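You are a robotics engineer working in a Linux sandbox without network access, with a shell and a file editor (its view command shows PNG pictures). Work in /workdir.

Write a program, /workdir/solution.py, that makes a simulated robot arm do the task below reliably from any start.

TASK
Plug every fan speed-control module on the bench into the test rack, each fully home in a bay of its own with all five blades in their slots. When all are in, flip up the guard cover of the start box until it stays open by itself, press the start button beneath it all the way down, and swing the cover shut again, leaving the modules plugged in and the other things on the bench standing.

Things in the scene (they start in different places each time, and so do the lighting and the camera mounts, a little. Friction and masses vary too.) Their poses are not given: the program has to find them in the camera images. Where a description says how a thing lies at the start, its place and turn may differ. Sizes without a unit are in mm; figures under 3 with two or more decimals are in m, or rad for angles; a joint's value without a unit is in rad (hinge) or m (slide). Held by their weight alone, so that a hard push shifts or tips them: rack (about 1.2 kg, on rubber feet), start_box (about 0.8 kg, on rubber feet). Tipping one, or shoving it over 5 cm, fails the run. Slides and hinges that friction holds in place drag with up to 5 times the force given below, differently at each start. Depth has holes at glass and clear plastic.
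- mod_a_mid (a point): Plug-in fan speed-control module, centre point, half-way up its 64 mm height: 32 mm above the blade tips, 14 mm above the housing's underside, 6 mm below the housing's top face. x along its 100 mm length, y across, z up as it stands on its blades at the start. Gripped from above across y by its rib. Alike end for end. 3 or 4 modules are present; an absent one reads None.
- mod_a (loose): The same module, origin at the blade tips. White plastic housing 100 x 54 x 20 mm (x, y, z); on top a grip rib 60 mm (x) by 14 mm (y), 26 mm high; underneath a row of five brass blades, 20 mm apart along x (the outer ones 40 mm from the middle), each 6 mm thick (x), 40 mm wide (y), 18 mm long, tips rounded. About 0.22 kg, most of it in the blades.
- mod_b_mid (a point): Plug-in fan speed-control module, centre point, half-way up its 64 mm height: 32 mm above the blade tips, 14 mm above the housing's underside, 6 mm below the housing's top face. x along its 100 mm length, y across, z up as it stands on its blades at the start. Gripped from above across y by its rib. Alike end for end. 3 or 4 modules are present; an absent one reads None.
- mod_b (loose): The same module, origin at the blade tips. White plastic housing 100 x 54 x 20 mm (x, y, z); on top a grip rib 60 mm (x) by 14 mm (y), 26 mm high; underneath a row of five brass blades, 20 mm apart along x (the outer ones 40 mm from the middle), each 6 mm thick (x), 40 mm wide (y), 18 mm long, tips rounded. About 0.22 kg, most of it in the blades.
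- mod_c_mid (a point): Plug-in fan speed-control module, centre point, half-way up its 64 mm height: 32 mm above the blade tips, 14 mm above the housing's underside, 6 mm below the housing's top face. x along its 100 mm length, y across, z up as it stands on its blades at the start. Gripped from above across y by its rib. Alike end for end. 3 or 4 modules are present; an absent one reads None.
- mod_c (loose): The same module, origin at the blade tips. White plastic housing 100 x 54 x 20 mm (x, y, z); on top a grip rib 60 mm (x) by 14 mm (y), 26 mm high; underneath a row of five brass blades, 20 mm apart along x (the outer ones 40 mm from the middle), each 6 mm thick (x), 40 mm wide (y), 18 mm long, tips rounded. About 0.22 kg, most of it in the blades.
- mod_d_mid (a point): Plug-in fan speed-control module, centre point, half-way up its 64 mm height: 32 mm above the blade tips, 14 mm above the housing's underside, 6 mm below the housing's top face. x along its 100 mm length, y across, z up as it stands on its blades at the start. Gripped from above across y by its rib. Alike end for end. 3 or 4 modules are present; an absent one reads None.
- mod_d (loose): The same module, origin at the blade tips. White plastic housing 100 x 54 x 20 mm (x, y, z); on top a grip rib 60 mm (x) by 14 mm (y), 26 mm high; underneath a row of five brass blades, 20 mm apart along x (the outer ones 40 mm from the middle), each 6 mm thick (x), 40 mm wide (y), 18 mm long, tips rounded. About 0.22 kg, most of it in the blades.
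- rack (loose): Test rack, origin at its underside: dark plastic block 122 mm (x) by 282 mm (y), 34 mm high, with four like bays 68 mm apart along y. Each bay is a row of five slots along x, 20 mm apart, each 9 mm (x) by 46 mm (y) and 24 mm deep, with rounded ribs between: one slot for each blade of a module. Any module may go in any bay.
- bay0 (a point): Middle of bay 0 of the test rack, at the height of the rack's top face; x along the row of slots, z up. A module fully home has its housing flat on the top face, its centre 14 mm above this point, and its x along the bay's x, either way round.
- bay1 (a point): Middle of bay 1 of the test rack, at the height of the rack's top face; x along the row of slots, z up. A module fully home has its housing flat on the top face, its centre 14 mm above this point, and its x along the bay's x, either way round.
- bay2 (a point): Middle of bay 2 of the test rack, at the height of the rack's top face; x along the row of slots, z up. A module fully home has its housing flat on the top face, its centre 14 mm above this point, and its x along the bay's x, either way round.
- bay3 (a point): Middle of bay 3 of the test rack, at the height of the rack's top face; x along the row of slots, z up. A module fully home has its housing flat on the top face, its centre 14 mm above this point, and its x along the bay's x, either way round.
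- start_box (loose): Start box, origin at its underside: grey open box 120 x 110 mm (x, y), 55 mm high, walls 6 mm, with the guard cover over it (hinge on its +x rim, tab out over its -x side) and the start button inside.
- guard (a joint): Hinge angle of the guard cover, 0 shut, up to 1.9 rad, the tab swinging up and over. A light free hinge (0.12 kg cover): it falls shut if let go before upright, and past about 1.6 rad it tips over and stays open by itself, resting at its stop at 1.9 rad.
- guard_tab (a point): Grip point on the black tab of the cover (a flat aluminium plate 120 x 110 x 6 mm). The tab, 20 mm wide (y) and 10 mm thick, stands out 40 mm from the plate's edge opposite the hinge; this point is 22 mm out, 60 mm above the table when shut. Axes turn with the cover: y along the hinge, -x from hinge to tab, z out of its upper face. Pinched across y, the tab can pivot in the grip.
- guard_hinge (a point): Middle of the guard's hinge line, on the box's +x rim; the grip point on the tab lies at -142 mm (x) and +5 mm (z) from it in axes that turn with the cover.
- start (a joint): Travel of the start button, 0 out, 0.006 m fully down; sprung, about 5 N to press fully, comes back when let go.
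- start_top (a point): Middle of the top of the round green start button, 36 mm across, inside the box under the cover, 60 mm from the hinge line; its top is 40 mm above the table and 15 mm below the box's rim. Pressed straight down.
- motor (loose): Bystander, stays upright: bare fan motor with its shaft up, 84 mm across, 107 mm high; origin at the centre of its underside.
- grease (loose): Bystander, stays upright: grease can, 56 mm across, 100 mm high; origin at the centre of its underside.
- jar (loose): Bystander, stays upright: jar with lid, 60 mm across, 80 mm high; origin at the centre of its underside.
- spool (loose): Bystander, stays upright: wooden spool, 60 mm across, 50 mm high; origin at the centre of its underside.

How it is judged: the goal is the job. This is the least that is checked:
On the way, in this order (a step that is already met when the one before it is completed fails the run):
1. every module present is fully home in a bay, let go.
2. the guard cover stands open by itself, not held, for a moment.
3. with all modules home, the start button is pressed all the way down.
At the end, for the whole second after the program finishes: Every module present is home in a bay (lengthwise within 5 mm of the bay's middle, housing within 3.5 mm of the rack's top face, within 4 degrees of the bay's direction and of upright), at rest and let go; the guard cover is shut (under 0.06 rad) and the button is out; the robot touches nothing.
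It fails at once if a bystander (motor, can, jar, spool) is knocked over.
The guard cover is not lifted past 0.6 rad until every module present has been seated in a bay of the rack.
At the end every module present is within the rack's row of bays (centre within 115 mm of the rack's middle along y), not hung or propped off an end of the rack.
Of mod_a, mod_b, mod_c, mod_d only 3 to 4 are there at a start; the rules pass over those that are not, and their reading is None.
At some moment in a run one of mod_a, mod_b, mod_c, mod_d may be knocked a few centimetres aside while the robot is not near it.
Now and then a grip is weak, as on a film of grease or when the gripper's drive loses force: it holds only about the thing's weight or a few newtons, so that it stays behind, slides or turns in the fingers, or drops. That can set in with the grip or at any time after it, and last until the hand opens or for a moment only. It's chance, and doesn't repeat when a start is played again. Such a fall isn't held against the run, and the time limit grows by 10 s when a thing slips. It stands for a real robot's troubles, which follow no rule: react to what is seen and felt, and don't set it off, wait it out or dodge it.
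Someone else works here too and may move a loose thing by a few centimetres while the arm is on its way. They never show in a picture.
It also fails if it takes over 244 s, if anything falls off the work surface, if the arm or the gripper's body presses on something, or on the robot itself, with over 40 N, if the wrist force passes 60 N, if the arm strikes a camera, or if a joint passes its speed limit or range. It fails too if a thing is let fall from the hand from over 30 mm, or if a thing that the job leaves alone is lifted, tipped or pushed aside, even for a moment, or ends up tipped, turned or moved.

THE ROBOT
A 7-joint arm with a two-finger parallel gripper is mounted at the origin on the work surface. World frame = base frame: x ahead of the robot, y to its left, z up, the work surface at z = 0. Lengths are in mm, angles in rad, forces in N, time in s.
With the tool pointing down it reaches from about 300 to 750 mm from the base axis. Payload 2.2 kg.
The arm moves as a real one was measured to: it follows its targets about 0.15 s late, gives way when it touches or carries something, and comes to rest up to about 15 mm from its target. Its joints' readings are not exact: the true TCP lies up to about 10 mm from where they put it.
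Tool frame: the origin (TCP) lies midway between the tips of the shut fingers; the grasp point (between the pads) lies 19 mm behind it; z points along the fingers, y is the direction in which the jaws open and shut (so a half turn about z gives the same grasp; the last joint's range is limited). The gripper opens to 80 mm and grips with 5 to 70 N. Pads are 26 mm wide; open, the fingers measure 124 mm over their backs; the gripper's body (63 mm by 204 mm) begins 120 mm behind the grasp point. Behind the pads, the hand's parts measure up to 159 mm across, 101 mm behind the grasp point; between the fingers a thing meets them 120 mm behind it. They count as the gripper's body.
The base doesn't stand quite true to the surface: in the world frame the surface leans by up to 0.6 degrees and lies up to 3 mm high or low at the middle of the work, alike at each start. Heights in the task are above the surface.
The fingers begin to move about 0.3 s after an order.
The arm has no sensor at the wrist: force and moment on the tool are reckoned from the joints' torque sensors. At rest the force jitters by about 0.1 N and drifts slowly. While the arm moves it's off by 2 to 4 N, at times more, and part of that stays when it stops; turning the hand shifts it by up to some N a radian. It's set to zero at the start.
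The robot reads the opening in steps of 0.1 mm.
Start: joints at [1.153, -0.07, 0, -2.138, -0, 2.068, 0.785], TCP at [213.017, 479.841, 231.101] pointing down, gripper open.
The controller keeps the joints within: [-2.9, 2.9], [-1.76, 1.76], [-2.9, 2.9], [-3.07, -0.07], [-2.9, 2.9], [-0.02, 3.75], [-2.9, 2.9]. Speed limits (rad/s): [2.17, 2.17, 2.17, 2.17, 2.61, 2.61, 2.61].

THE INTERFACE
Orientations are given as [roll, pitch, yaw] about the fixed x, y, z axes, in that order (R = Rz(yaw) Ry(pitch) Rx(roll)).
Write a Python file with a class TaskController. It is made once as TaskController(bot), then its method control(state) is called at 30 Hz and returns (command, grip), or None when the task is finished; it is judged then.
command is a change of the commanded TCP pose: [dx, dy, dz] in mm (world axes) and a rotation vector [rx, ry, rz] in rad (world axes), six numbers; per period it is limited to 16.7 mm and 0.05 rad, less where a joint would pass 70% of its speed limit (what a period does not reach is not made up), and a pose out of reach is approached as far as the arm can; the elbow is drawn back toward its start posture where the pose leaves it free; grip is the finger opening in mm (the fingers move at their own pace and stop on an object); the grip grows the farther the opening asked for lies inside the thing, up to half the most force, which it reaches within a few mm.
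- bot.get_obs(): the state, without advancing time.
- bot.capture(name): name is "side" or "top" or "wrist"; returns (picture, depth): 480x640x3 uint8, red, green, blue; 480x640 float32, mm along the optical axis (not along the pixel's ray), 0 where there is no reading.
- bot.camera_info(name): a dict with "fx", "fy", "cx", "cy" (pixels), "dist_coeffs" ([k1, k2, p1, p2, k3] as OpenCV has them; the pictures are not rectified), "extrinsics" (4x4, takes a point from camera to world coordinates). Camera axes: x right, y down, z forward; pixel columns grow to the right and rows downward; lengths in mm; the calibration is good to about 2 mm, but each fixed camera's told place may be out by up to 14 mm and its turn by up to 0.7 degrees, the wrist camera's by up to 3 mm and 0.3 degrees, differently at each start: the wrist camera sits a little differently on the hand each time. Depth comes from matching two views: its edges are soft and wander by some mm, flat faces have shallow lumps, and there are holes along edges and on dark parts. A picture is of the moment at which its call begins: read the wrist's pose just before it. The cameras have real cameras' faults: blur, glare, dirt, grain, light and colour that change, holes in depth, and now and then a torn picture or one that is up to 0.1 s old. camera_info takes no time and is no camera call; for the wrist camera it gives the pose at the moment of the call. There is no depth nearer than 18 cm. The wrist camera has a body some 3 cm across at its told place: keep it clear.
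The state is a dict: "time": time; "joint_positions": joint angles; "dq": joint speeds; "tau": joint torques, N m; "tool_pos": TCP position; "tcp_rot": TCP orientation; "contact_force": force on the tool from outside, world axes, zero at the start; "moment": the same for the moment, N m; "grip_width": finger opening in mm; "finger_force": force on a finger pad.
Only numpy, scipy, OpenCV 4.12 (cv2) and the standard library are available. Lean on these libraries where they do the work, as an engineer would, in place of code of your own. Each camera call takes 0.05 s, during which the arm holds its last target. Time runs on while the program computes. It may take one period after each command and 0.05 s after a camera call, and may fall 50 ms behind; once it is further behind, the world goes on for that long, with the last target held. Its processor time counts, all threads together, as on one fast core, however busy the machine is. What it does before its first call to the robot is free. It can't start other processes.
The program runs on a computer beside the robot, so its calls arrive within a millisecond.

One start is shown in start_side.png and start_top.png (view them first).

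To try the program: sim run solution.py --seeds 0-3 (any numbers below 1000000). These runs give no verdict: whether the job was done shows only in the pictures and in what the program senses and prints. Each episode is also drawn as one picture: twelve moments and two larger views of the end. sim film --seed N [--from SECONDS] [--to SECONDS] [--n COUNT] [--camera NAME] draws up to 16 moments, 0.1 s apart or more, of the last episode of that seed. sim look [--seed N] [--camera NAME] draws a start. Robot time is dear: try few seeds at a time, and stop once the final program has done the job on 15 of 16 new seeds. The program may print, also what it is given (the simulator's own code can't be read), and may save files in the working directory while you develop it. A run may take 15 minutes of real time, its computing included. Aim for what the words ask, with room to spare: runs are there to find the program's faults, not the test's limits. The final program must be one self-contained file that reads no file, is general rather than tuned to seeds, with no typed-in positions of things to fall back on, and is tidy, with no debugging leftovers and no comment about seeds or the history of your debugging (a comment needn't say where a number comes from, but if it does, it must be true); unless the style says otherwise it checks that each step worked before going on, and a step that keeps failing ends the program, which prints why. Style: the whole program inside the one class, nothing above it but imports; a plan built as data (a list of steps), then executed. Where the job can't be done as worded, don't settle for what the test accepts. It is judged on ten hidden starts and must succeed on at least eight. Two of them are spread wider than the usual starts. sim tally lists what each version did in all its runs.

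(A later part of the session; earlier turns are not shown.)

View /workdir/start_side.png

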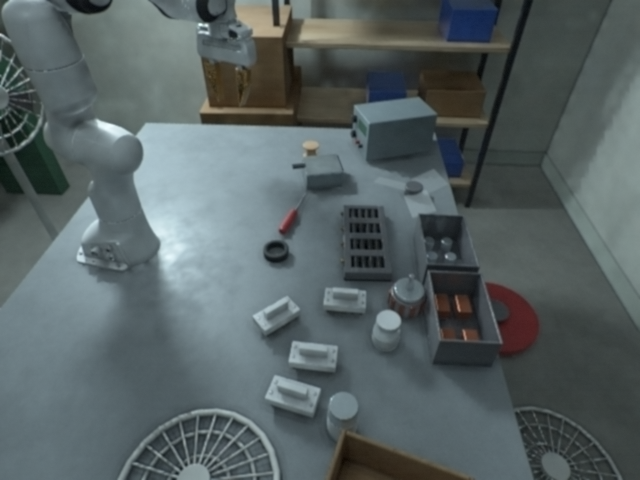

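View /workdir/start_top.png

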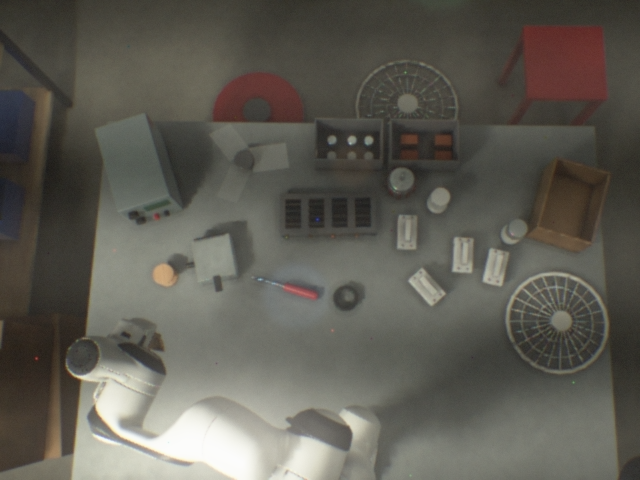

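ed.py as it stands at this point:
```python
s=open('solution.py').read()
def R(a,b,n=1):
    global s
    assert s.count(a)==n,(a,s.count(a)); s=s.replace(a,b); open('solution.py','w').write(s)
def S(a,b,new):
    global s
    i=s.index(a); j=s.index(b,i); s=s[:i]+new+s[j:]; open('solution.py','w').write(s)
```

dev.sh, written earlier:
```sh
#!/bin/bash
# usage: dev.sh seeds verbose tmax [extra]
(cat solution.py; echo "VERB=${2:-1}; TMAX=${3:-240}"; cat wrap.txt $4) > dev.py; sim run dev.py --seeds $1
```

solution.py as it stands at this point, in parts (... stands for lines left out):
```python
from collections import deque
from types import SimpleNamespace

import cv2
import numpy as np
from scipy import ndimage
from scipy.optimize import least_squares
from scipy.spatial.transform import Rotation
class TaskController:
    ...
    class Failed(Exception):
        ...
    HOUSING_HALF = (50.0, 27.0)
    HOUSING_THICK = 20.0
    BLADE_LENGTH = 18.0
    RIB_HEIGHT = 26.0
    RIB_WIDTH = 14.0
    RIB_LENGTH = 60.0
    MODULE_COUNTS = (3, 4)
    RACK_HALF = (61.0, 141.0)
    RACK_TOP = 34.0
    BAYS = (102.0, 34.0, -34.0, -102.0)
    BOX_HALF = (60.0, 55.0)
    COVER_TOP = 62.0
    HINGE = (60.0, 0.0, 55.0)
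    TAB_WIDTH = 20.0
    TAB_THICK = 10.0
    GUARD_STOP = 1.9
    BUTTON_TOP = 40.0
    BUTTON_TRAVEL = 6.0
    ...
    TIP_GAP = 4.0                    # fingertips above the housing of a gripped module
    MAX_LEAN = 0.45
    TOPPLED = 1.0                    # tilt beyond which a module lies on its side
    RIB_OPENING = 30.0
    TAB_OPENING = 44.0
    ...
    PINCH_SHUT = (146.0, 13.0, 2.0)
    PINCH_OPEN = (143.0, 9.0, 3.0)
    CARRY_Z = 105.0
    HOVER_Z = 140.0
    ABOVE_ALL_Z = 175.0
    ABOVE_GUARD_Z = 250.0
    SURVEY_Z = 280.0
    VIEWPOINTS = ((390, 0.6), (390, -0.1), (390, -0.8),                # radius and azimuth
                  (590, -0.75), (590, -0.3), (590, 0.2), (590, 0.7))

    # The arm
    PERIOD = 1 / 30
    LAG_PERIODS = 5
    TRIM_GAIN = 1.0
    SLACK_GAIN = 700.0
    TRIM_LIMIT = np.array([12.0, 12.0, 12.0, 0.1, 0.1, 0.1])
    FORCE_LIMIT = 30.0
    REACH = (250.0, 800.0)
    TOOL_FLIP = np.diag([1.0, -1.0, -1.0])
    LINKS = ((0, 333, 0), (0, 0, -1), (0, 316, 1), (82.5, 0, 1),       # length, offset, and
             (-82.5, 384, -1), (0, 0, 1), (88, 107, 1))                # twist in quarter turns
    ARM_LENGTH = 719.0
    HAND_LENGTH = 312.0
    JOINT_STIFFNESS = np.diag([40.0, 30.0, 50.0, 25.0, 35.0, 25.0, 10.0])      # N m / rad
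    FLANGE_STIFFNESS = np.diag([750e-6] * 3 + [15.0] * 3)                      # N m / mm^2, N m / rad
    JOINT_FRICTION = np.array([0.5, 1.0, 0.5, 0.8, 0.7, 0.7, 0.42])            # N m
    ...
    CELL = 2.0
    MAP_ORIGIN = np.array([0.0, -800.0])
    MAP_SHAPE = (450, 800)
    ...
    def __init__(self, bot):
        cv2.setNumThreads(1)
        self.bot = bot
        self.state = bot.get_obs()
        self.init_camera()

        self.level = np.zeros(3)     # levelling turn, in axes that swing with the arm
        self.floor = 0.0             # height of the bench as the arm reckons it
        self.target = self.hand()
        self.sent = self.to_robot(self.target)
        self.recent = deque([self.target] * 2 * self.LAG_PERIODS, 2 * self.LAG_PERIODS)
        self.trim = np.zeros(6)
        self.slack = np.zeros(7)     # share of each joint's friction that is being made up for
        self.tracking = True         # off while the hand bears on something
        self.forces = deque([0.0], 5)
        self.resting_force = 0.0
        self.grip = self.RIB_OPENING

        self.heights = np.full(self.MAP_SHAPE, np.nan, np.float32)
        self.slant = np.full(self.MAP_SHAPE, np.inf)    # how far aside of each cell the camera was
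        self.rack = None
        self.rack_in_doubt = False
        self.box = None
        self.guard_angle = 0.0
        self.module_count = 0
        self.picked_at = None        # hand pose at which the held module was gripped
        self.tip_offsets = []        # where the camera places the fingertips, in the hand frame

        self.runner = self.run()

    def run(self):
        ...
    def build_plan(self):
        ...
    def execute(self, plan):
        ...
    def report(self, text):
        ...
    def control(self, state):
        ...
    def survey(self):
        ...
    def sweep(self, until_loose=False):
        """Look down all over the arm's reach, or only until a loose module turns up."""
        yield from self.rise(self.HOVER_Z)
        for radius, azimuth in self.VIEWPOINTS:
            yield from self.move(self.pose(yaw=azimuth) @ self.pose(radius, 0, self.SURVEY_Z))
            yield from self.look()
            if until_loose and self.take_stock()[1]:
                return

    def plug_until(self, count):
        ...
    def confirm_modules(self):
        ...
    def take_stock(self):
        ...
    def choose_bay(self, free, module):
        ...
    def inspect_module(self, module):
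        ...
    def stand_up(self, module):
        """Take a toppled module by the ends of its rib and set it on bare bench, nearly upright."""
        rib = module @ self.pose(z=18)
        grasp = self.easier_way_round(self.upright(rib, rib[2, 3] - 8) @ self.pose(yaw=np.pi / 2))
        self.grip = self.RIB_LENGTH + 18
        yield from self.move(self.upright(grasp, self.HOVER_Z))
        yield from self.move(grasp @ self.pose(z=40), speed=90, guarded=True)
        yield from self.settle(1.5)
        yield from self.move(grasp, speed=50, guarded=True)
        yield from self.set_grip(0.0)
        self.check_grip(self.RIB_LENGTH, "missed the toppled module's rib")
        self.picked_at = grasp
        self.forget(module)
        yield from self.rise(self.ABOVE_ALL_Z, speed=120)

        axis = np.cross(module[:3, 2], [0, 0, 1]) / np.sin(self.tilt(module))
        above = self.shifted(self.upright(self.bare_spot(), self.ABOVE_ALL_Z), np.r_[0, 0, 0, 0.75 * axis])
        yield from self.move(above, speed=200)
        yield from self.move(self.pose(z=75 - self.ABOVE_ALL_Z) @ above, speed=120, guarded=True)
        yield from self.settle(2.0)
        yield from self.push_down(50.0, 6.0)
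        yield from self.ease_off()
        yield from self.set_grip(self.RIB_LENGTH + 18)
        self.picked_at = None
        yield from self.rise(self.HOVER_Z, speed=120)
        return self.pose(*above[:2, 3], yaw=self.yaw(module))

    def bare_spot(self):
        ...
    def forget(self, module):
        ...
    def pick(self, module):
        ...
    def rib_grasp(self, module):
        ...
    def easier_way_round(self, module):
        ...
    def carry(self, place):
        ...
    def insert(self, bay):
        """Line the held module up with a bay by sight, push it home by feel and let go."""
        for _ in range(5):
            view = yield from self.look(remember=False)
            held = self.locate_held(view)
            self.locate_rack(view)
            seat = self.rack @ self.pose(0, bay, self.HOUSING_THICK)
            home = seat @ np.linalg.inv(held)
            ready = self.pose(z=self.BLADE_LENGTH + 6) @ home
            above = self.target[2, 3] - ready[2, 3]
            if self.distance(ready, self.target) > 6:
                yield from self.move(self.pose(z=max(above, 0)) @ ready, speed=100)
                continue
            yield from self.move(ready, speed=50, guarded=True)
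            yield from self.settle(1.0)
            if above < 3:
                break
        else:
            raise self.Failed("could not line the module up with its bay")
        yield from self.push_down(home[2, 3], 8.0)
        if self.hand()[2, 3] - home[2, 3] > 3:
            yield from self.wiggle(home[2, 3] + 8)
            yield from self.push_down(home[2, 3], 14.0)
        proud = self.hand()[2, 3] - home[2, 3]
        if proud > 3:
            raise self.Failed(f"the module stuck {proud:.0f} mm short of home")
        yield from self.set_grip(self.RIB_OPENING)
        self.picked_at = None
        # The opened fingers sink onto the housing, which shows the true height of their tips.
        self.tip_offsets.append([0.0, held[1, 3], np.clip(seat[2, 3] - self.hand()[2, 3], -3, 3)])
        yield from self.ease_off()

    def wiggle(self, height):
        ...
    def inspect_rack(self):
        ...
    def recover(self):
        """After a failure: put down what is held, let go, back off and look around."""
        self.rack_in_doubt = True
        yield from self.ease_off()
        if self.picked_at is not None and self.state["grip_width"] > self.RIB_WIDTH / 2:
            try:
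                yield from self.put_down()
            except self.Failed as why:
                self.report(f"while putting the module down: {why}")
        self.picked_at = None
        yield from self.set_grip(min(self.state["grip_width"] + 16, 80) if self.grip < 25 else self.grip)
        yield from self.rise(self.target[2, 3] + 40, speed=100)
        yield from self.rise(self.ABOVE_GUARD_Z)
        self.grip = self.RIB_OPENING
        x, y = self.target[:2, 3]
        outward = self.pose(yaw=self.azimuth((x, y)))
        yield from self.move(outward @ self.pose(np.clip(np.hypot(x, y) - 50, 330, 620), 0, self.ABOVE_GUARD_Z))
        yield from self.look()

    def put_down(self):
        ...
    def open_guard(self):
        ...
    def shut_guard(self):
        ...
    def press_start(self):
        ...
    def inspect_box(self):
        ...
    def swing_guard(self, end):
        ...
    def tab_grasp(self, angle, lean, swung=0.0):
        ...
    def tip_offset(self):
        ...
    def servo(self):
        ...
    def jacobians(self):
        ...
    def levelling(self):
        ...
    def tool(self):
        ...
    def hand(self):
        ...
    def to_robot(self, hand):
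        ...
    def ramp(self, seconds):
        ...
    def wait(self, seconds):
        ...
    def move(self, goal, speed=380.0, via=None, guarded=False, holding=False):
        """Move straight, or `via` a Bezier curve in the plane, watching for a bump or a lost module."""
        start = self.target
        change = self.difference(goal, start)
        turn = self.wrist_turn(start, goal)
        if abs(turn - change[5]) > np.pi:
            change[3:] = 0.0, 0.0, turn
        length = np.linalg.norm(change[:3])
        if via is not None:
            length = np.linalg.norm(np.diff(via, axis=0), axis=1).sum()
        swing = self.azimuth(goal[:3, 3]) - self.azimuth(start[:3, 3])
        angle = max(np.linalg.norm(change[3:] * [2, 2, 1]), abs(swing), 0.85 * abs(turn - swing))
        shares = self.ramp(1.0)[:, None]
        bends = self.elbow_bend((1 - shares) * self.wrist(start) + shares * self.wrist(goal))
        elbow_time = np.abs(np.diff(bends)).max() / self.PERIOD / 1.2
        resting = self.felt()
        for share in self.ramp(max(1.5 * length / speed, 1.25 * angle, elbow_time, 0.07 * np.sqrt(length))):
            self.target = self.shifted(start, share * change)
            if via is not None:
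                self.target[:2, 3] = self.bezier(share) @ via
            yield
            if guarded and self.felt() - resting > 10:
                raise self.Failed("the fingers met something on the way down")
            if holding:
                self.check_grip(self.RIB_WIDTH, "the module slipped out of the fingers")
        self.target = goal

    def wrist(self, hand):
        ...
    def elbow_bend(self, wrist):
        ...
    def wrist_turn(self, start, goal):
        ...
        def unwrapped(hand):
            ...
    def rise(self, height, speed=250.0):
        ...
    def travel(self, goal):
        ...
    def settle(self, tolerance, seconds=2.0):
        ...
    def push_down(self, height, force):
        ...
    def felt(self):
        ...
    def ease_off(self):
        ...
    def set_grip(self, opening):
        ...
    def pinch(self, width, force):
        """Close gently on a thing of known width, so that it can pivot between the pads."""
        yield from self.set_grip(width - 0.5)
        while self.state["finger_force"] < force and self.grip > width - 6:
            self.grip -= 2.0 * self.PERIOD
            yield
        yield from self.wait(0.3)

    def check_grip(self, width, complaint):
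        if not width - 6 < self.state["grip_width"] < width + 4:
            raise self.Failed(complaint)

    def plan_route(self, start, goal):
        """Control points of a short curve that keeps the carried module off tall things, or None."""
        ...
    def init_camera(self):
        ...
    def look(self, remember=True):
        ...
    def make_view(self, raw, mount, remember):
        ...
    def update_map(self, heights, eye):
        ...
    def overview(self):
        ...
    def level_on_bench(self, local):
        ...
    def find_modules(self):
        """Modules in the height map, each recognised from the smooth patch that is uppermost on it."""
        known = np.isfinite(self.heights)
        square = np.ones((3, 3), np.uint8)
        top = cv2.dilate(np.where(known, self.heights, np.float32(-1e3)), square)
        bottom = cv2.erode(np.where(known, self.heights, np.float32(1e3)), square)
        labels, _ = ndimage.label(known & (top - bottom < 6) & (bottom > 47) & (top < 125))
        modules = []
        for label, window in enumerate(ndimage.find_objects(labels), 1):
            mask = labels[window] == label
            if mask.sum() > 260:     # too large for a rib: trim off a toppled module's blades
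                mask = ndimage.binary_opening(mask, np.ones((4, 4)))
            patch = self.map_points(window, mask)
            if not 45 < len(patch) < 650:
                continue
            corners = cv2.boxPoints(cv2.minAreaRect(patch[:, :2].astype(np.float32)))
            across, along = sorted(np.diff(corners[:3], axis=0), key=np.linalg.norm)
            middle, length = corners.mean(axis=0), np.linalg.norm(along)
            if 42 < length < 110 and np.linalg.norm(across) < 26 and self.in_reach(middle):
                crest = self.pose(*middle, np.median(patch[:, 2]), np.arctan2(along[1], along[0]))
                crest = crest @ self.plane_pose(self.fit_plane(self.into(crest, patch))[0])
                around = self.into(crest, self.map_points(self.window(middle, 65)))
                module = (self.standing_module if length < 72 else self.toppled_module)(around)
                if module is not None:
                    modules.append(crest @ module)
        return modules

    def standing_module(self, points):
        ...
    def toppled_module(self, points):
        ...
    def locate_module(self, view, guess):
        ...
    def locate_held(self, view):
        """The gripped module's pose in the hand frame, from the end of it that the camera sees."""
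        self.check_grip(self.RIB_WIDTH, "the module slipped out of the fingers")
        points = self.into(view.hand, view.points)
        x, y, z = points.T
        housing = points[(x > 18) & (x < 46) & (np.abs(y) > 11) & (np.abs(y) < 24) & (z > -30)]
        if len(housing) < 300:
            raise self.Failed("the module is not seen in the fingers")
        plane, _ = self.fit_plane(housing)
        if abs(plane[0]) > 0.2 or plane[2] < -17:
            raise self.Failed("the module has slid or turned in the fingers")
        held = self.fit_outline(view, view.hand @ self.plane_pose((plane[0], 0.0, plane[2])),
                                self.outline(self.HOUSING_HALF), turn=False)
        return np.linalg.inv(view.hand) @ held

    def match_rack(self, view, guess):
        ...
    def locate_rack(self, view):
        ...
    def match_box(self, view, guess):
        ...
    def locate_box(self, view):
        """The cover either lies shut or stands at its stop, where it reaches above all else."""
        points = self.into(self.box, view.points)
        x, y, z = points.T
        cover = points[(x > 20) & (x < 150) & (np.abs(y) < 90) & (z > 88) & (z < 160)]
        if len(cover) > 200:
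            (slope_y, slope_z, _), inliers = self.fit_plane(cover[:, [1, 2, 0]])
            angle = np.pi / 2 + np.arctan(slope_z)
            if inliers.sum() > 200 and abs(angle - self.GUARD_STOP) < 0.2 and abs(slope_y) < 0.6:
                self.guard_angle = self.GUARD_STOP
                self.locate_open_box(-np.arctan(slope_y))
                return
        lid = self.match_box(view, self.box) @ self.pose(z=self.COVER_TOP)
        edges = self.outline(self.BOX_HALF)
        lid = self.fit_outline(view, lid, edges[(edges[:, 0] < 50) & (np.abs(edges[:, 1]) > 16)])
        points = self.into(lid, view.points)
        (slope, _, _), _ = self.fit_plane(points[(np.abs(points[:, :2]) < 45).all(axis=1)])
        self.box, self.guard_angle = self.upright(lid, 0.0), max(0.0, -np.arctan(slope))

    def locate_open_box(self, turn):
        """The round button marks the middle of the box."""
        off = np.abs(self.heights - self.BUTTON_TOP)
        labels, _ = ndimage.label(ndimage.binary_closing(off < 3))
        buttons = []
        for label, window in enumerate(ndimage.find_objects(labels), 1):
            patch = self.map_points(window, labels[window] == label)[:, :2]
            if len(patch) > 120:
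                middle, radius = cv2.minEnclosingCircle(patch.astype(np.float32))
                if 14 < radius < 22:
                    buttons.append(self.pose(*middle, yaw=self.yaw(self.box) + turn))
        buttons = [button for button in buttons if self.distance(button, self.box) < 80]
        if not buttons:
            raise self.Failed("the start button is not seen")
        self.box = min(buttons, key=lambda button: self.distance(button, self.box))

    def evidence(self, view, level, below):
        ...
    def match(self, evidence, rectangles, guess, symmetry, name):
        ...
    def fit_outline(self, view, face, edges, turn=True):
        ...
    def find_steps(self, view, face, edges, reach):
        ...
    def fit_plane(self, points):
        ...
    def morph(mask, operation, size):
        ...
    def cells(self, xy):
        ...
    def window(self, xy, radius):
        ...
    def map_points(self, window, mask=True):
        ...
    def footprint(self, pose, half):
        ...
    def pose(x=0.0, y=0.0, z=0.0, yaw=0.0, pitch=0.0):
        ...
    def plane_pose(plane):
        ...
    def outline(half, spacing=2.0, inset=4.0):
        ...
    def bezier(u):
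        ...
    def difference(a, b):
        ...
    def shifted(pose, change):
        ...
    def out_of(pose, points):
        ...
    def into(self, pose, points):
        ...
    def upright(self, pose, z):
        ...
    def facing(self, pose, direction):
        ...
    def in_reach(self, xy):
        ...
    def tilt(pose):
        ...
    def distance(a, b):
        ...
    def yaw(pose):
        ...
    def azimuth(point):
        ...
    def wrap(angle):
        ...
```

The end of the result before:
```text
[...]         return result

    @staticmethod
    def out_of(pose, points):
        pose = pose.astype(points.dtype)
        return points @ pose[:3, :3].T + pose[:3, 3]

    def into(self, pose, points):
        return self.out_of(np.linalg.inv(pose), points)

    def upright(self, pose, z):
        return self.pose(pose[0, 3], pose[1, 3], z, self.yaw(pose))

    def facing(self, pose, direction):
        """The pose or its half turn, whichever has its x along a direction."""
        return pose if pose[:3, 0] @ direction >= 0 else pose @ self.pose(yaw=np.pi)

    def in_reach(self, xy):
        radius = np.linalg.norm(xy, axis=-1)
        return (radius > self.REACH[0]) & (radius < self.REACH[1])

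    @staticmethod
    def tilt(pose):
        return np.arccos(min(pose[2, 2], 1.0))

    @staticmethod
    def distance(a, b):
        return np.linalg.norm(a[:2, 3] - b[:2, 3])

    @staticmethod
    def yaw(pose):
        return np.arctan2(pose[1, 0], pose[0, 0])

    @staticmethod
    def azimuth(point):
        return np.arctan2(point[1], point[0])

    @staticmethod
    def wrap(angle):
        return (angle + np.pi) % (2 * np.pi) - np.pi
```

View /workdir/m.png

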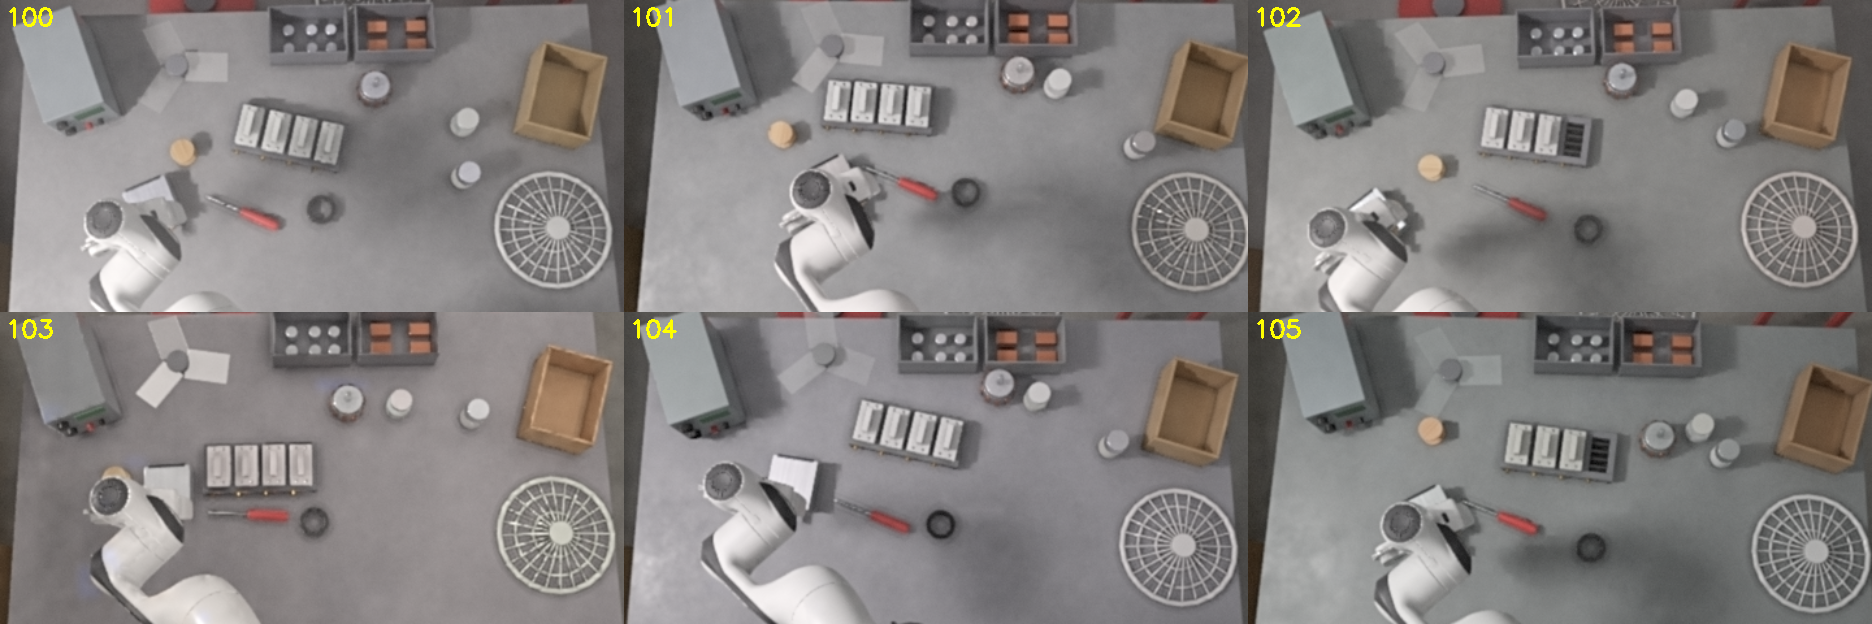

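```bash
cd /workdir; python3 - <<'E'
from ed import *
R('''            if holding:
                self.check_grip(self.RIB_WIDTH, "the module slipped out of the fingers")
''','''            if holding and not self.holds_something():
                raise self.Failed("the module slipped out of the fingers")
''')
R('''self.state["grip_width"] > self.RIB_WIDTH / 2:''','self.holds_something():')
R('''    def check_grip(''','''    def holds_something(self):
        return self.state["grip_width"] > self.RIB_WIDTH / 2

    def check_grip(''')
R("self.move(above, speed=200)","self.move(above, speed=200, holding=True)")
R("                if module is not None:\n","                if module is not None and self.tilt(crest @ module) < 1.4:\n")
R('''        if not buttons:
            raise self.Failed("the start button is not seen")
        self.box = min(buttons, key=lambda button: self.distance(button, self.box))''','''        self.box = min(buttons, key=lambda button: self.distance(button, self.box), default=self.box)''')
R("The round button marks the middle of the box.","The round button marks the middle of the box; if it doesn't show, the last sighting stands.")
S("    VIEWPOINTS =","\n    # The arm",'''    VIEWPOINTS = ((380, 0.6), (380, -0.1), (380, -0.8),                # radius and azimuth
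                  (615, -0.75), (615, -0.3), (615, 0.2), (615, 0.7))
''')
R('''        for radius, azimuth in self.VIEWPOINTS:
            yield from self.move(self.pose(yaw=azimuth) @''','''        turn = next(self.sweep_turns)
        for radius, azimuth in self.VIEWPOINTS:
            yield from self.move(self.pose(yaw=azimuth + turn) @''')
R("        self.rack = None\n","        self.sweep_turns = cycle((0.0, -0.22, 0.15))    # successive sweeps have different blind spots\n        self.rack = None\n")
R("from types","from itertools import cycle\nfrom types")
R('''        # The opened fingers sink onto the housing, which shows the true height of their tips.
        self.tip''','''        if self.state["finger_force"] > 0.3:
            # The opened fingers have sunk onto the housing, which shows the true height of their tips.
            self.tip''')
R("        x, y, z = points.T\n        cover","        x, y, z = points.T\n        cover")
E
cat > inj2.txt <<'E'
    n=0
    def swing_guard(s,end):
        s.n+=1; yield from super().swing_guard(end)
    def tab_grasp(s,a,lean,sw=0.):
        T=super().tab_grasp(a,max(lean,.35),sw)
        return T@s.pose(-150*min(sw,.3)) if s.n==1 and False else (s.pose(z=25)@T if s.n==1 else T)
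E
./dev.sh 7 1 240 inj2.txt | grep -vE ' (settle|rack|held|mod) '; awk 'length>120' solution.py; sed -n 325,660p solution.py
```

```text
seed 7: ran (136.2 s, 1.98 s of it while the program computed)
  peaks (forces smoothed over 0.04 s; joint_speed as a share of its limit): {'wrist_N': 16.24, 'joint_speed': 0.49}; upsets: ['mod_b knocked at 27.1 s']
  printed:
    d/r21826_8d9b.pk
      14.2 s  survey the bench: done
       29.9 v11 push 10.0 above 0.2 [-0.4  0.3 10.2]
      32.7 s  plug in module 1: done
       49.8 v18 push 10.9 above 0.3 [-1.  -1.1 10.3]
      52.4 s  plug in module 2: done
       66.1 v24 push 10.2 above 0.1 [ 0.  -0.8  9.3]
      68.7 s  plug in module 3: done
       84.5 v30 push 10.5 above 0.1 [-0.3 -0.7  8. ]
      87.0 s  plug in module 4: done
      87.0 s  confirm that no module is left: done
       89.4 v32 box [537.5 392.1 0.0 | 0.0 0.0 20.6] 0.001
      96.1 s  open the guard, try 1: missed the guard's tab
       100.9 v34 box [537.3 392.0 0.0 | 0.0 0.0 20.5] 0.0
       111.7 v34 tabforce [-1.7 -0.2  1.1]
       113.6 v35 box [537.2 385.2 0.0 | 0.0 0.0 20.8] 1.9
     113.6 s  open the guard: done
       114.2 v36 box [538.0 385.0 0.0 | 0.0 0.0 20.7] 1.9
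       118.5 v36 push 16.2 above 1.4 [-1.   0.1 15.9]
     120.6 s  press start: done
       121.5 v37 box [538.5 385.8 0.0 | 0.0 0.0 20.9] 1.9
       132.3 v37 tabforce [-0.9  1.9  0.2]
       134.8 v38 box [538.9 380.9 0.0 | 0.0 0.0 21.3] 0.0
     134.8 s  shut the guard: done
    count 4 tip [ 0.   1.4 -1. ]
seed 7 drawn, picture: /workdir/pics/film_23_7.png
1 run
        """Of a module's two equal poses, the one nearer the rack's turn that the wrist can reach."""
        module = self.facing(module, self.rack[:3, 0])
        twist = self.wrap(self.yaw(module) - self.azimuth(module[:3, 3]))
        return module if twist > -1.6 else module @ self.pose(yaw=np.pi)

    def carry(self, place):
        """Take the held module to above a place, low over the bench where there is a way."""
        goal = self.upright(place, self.CARRY_Z)
        route = self.plan_route(self.target, goal)
        if route is None:
            yield from self.rise(self.ABOVE_ALL_Z)
            yield from self.move(self.upright(goal, self.ABOVE_ALL_Z), holding=True)
        yield from self.move(goal, via=route, speed=300, holding=True)

    def insert(self, bay):
        """Line the held module up with a bay by sight, push it home by feel and let go."""
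        for _ in range(5):
            view = yield from self.look(remember=False)
            held = self.locate_held(view)
            self.locate_rack(view)
            seat = self.rack @ self.pose(0, bay, self.HOUSING_THICK)
            home = seat @ np.linalg.inv(held)
            ready = self.pose(z=self.BLADE_LENGTH + 6) @ home
            above = self.target[2, 3] - ready[2, 3]
            if self.distance(ready, self.target) > 6:
                yield from self.move(self.pose(z=max(above, 0)) @ ready, speed=100)
                continue
            yield from self.move(ready, speed=50, guarded=True)
            yield from self.settle(1.0)
            if above < 3:
                break
        else:
            raise self.Failed("could not line the module up with its bay")
        yield from self.push_down(home[2, 3], 8.0)
        if self.hand()[2, 3] - home[2, 3] > 3:
            yield from self.wiggle(home[2, 3] + 8)
            yield from self.push_down(home[2, 3], 14.0)
        proud = self.hand()[2, 3] - home[2, 3]
        if proud > 3:
            raise self.Failed(f"the module stuck {proud:.0f} mm short of home")
        yield from self.set_grip(self.RIB_OPENING)
        self.picked_at = None
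        if self.state["finger_force"] > 0.3:
            # The opened fingers have sunk onto the housing, which shows the true height of their tips.
            self.tip_offsets.append([0.0, held[1, 3], np.clip(seat[2, 3] - self.hand()[2, 3], -3, 3)])
        yield from self.ease_off()

    def wiggle(self, height):
        """Circle the pressed-down hand until it sinks below a height."""
        centre = self.target
        for phase in np.linspace(0, 4 * np.pi, 90):
            radius = min(8.0, 2 + phase)
            self.target = self.pose(radius * np.cos(phase), radius * np.sin(phase)) @ centre
            yield
            if self.hand()[2, 3] < height:
                return
        self.target = centre

    def inspect_rack(self):
        yield from self.rise(self.CARRY_Z, speed=150)
        yield from self.move(self.upright(self.rack, 200) @ self.pose(-45))
        self.locate_rack((yield from self.look()))
        self.rack_in_doubt = False

    def recover(self):
        """After a failure: put down what is held, let go, back off and look around."""
        self.rack_in_doubt = True
        yield from self.ease_off()
        if self.picked_at is not None and self.holds_something():
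            try:
                yield from self.put_down()
            except self.Failed as why:
                self.report(f"while putting the module down: {why}")
        self.picked_at = None
        yield from self.set_grip(min(self.state["grip_width"] + 16, 80) if self.grip < 25 else self.grip)
        yield from self.rise(self.target[2, 3] + 40, speed=100)
        yield from self.rise(self.ABOVE_GUARD_Z)
        self.grip = self.RIB_OPENING
        x, y = self.target[:2, 3]
        outward = self.pose(yaw=self.azimuth((x, y)))
        yield from self.move(outward @ self.pose(np.clip(np.hypot(x, y) - 50, 330, 620), 0, self.ABOVE_GUARD_Z))
        yield from self.look()

    def put_down(self):
        """Stand the held module where it came from if the hand is still there, else on bare bench."""
        if self.distance(self.target, self.picked_at) > 10 or self.picked_at[2, 3] > 48:
            yield from self.rise(self.CARRY_Z, speed=100)
            yield from self.carry(self.bare_spot())
        yield from self.move(self.upright(self.target, 85), speed=60)
        yield from self.settle(2.0)
        yield from self.push_down(self.BLADE_LENGTH + self.HOUSING_THICK, 8.0)
        yield from self.ease_off()

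    # ------------------------------------------------------------------ steps: start box

    def open_guard(self):
        yield from self.inspect_box()
        if self.guard_angle < 1.7:
            yield from self.swing_guard(self.GUARD_STOP - 0.06)
            yield from self.inspect_box()
        if self.guard_angle < 1.7:
            raise self.Failed("the guard does not stand open")

    def shut_guard(self):
        yield from self.inspect_box()
        if self.guard_angle > 0.04:
            yield from self.swing_guard(0.015)
            yield from self.inspect_box()
        if self.guard_angle > 0.04:
            raise self.Failed("the guard is not shut")

    def press_start(self):
        """Press with shut fingers, the hand leaning back to keep its camera off the open cover."""
        yield from self.open_guard()
        self.grip = 0.0
        button = self.box @ self.pose(z=self.BUTTON_TOP, pitch=-0.15) @ self.pose(*-self.tip_offset())
        yield from self.move(self.pose(z=190) @ button @ self.pose(-30))
        yield from self.move(self.pose(z=40) @ button, speed=200, guarded=True)
        yield from self.move(self.pose(z=8) @ button, speed=60, guarded=True)
        yield from self.settle(1.5)
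        touched_at = self.hand()[2, 3]
        for _ in self.push_down(button[2, 3] - self.BUTTON_TRAVEL, 14.0):
            if self.state["finger_force"] < 0.3:
                touched_at = self.hand()[2, 3]
            yield
        yield from self.wait(0.3)
        stroke, force = touched_at - self.hand()[2, 3], self.felt() - self.resting_force
        yield from self.ease_off()
        yield from self.move(self.pose(z=50) @ button)
        yield from self.move(self.pose(z=self.ABOVE_GUARD_Z - self.BUTTON_TOP) @ button @ self.pose(-30))
        if force < 10 or not self.BUTTON_TRAVEL - 0.5 < stroke < 2 * self.BUTTON_TRAVEL:
            raise self.Failed(f"the button went down {stroke:.1f} mm under {force:.0f} N")

    def inspect_box(self):
        """Update the box's pose and the guard's angle from above."""
        for _ in range(3):
            before = self.box
            back, height = (85, self.HOVER_Z + 20) if self.guard_angle < 0.3 else (40, self.ABOVE_GUARD_Z)
            yield from self.travel(self.box @ self.pose(-back, 0, height))
            self.locate_box((yield from self.look()))
            if self.distance(before, self.box) < 20:
                return

    def swing_guard(self, end):
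        """Pinch the tab, lead it round the hinge to an angle, let go and draw back."""
        start = self.guard_angle
        for lean in np.arange(0, 0.6, 0.05):     # a far box is reached with the hand leaning back
            if self.elbow_bend(self.wrist(self.pose(z=50) @ self.tab_grasp(self.GUARD_STOP, lean))) > 0.8:
                break
        self.grip = self.TAB_OPENING
        yield from self.move(self.pose(z=50) @ self.tab_grasp(start, lean))
        yield from self.settle(2.0)
        yield from self.move(self.tab_grasp(start, lean), speed=70, guarded=True)
        yield from self.settle(1.5)
        yield from self.pinch(self.TAB_WIDTH, 7.0)
        self.check_grip(self.TAB_WIDTH, "missed the guard's tab")
        self.guard_angle = self.GUARD_STOP
        for share in self.ramp(1.0 + 2.2 * abs(end - start)):
            self.target = self.tab_grasp(start, lean, share * (end - start))
            yield
            self.check_grip(self.TAB_WIDTH, "the tab slipped out of the fingers")
        yield from self.wait(0.4)
        yield from self.set_grip(self.TAB_OPENING)
        self.guard_angle = end
        yield from self.rise(self.target[2, 3] + 55, speed=120)

    def tab_grasp(self, angle, lean, swung=0.0):
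        """The hand on the tab, pinched at a guard angle and since swung by another."""
        radius, bite, creep = self.PINCH_SHUT if angle < 1 else self.PINCH_OPEN
        cover = self.box @ self.pose(*self.HINGE, pitch=angle + swung)
        x, y, z = self.out_of(cover, np.array([-radius - creep * swung, 0, self.TAB_THICK / 2]))
        return self.pose(x, y, z, self.yaw(self.box), -lean) @ self.pose(z=-bite) @ self.pose(*-self.tip_offset())

    def tip_offset(self):
        return np.median(self.tip_offsets, axis=0) if self.tip_offsets else np.zeros(3)

    # ------------------------------------------------------------------ motion

    def servo(self):
        """This period's command: the target, a lead against joint friction and a trim against sag."""
        at_tcp, at_flange = self.jacobians()
        if self.tracking:
            to_joints = np.linalg.pinv(at_tcp)
            motion = self.difference(self.target, self.recent[0])
            pace = np.linalg.norm(motion[:3]) / 10 + np.linalg.norm(motion[3:]) / 0.04
            error = self.difference(self.recent[-self.LAG_PERIODS], self.hand()) * self.PERIOD / (1 + pace ** 2)
            self.trim = np.clip(self.trim + self.TRIM_GAIN * error, -self.TRIM_LIMIT, self.TRIM_LIMIT)
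            advance = self.difference(self.target, self.recent[-1])
            self.slack = np.clip(self.slack + to_joints @ (advance / 0.002 + self.SLACK_GAIN * error), -1, 1)
        self.recent.append(self.target)

        stiffness = self.JOINT_STIFFNESS + at_flange.T @ self.FLANGE_STIFFNESS @ at_flange
        lead = at_tcp @ np.linalg.solve(stiffness, self.JOINT_FRICTION * self.slack)
        step = self.difference(self.to_robot(self.shifted(self.target, lead + self.trim)), self.sent)
        step /= max(1.0, np.linalg.norm(step[:3]) / 16, np.linalg.norm(step[3:]) / 0.048)
        self.sent = self.shifted(self.sent, step)
        return step

    def jacobians(self):
        """Geometric Jacobians of the TCP and of the flange."""
        frame, axes, origins = np.eye(4), [], []
        for (length, offset, twist), angle in zip(self.LINKS, self.state["joint_positions"]):
            link = np.eye(4)
            link[:3, :3] = Rotation.from_euler("XZ", [twist * np.pi / 2, angle]).as_matrix()
            link[:3, 3] = link[:3, 2] * offset + [length, 0, 0]
            frame = frame @ link
            axes.append(frame[:3, 2])
            origins.append(frame[:3, 3])
        return [np.hstack([np.cross(axes, point - np.array(origins)), axes]).T
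                for point in (self.state["tool_pos"], origins[-1])]

    def levelling(self):
        swing = Rotation.from_euler("z", self.azimuth(self.state["tool_pos"]))
        return Rotation.from_rotvec(swing.apply(self.level)).as_matrix()

    def tool(self):
        tool = self.pose(*self.state["tool_pos"])
        tool[:3, :3] = Rotation.from_euler("xyz", self.state["tcp_rot"]).as_matrix()
        return tool

    def hand(self):
        hand = self.pose(z=-self.floor) @ self.tool()
        hand[:3, :3] = self.levelling() @ hand[:3, :3] @ self.TOOL_FLIP
        return hand

    def to_robot(self, hand):
        tool = self.pose(z=self.floor) @ hand
        tool[:3, :3] = self.levelling().T @ hand[:3, :3] @ self.TOOL_FLIP
        return tool

    def ramp(self, seconds):
        """Shares of a smooth move, one per period."""
        u = np.linspace(0, 1, int(seconds / self.PERIOD) + 2)[1:]
        return u * u * (3 - 2 * u)

    def wait(self, seconds):
        for _ in range(round(seconds / self.PERIOD)):
            yield

    def move(self, goal, speed=380.0, via=None, guarded=False, holding=False):
        """Move straight, or `via` a Bezier curve in the plane, watching for a bump or a lost module."""
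        start = self.target
        change = self.difference(goal, start)
        turn = self.wrist_turn(start, goal)
        if abs(turn - change[5]) > np.pi:
            change[3:] = 0.0, 0.0, turn
        length = np.linalg.norm(change[:3])
        if via is not None:
            length = np.linalg.norm(np.diff(via, axis=0), axis=1).sum()
        swing = self.azimuth(goal[:3, 3]) - self.azimuth(start[:3, 3])
        angle = max(np.linalg.norm(change[3:] * [2, 2, 1]), abs(swing), 0.85 * abs(turn - swing))
        shares = self.ramp(1.0)[:, None]
        bends = self.elbow_bend((1 - shares) * self.wrist(start) + shares * self.wrist(goal))
        elbow_time = np.abs(np.diff(bends)).max() / self.PERIOD / 1.2
        resting = self.felt()
        for share in self.ramp(max(1.5 * length / speed, 1.25 * angle, elbow_time, 0.07 * np.sqrt(length))):
            self.target = self.shifted(start, share * change)
            if via is not None:
                self.target[:2, 3] = self.bezier(share) @ via
            yield
            if guarded and self.felt() - resting > 10:
                raise self.Failed("the fingers met something on the way down")
            if holding and not self.holds_something():
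                raise self.Failed("the module slipped out of the fingers")
        self.target = goal

    def wrist(self, hand):
        return hand[:3, 3] + self.HAND_LENGTH * hand[:3, 2]

    def elbow_bend(self, wrist):
        """How far the elbow is from straight when the last joint is at a point."""
        span = np.hypot(np.linalg.norm(wrist[..., :2], axis=-1) - self.LINKS[6][0], wrist[..., 2] - self.LINKS[0][1])
        return 2 * np.arccos(np.minimum(span / self.ARM_LENGTH, 0.99))

    def wrist_turn(self, start, goal):
        """Yaw from one hand pose to another, the way round that stays in the last joint's range."""
        def unwrapped(hand):
            middle = self.azimuth(hand[:3, 3]) + np.pi / 4
            return middle + self.wrap(self.yaw(hand) - middle)
        return unwrapped(goal) - unwrapped(start)

    def rise(self, height, speed=250.0):
        if self.target[2, 3] < height - 1:
            yield from self.move(self.pose(z=height - self.target[2, 3]) @ self.target, speed)

    def travel(self, goal):
        yield from self.rise(self.HOVER_Z)
        yield from self.move(goal)

    def settle(self, tolerance, seconds=2.0):
        """Give the trim time to bring the hand onto its target."""
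        calm = 0
        for _ in self.wait(seconds):
            error = self.difference(self.target, self.hand())
            near = np.abs(error[:3]).max() < tolerance and np.abs(error[3:]).max() < 0.012 * tolerance
            calm = calm + 1 if near else 0
            if calm == 4:
                return
            yield

    def push_down(self, height, force):
        """Sink softly toward a height until the hand bears down with a force."""
        if self.tracking:
            self.resting_force = self.felt()
        while True:
            felt = self.felt() - self.resting_force
            at_end = self.target[2, 3] < height - 28
            if felt > force or at_end:
                yield from self.wait(0.25)
                felt = self.felt() - self.resting_force
                if felt > force - 1 or at_end:
                    self.tracking = False
                    return
            self.tracking = self.tracking and self.hand()[2, 3] - self.target[2, 3] < 6
            self.target = self.pose(z=-(25 if felt < force / 2 else 12) * self.PERIOD) @ self.target
            yield

    def felt(self):
        """Upward force on the hand, rid of single spikes."""
        return np.median(self.forces)

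    def ease_off(self):
        """Stop bearing down, and take up tracking the target again."""
        yield from self.rise(self.hand()[2, 3])
        self.tracking = True

    def set_grip(self, opening):
        """Order an opening and wait until the fingers stand still."""
        self.grip = opening
        yield from self.wait(0.4)
        widths = deque(maxlen=4)
        for _ in self.wait(1.5):
            widths.append(self.state["grip_width"])
            if len(widths) == widths.maxlen and np.ptp(widths) < 0.15:
                return
            yield
```

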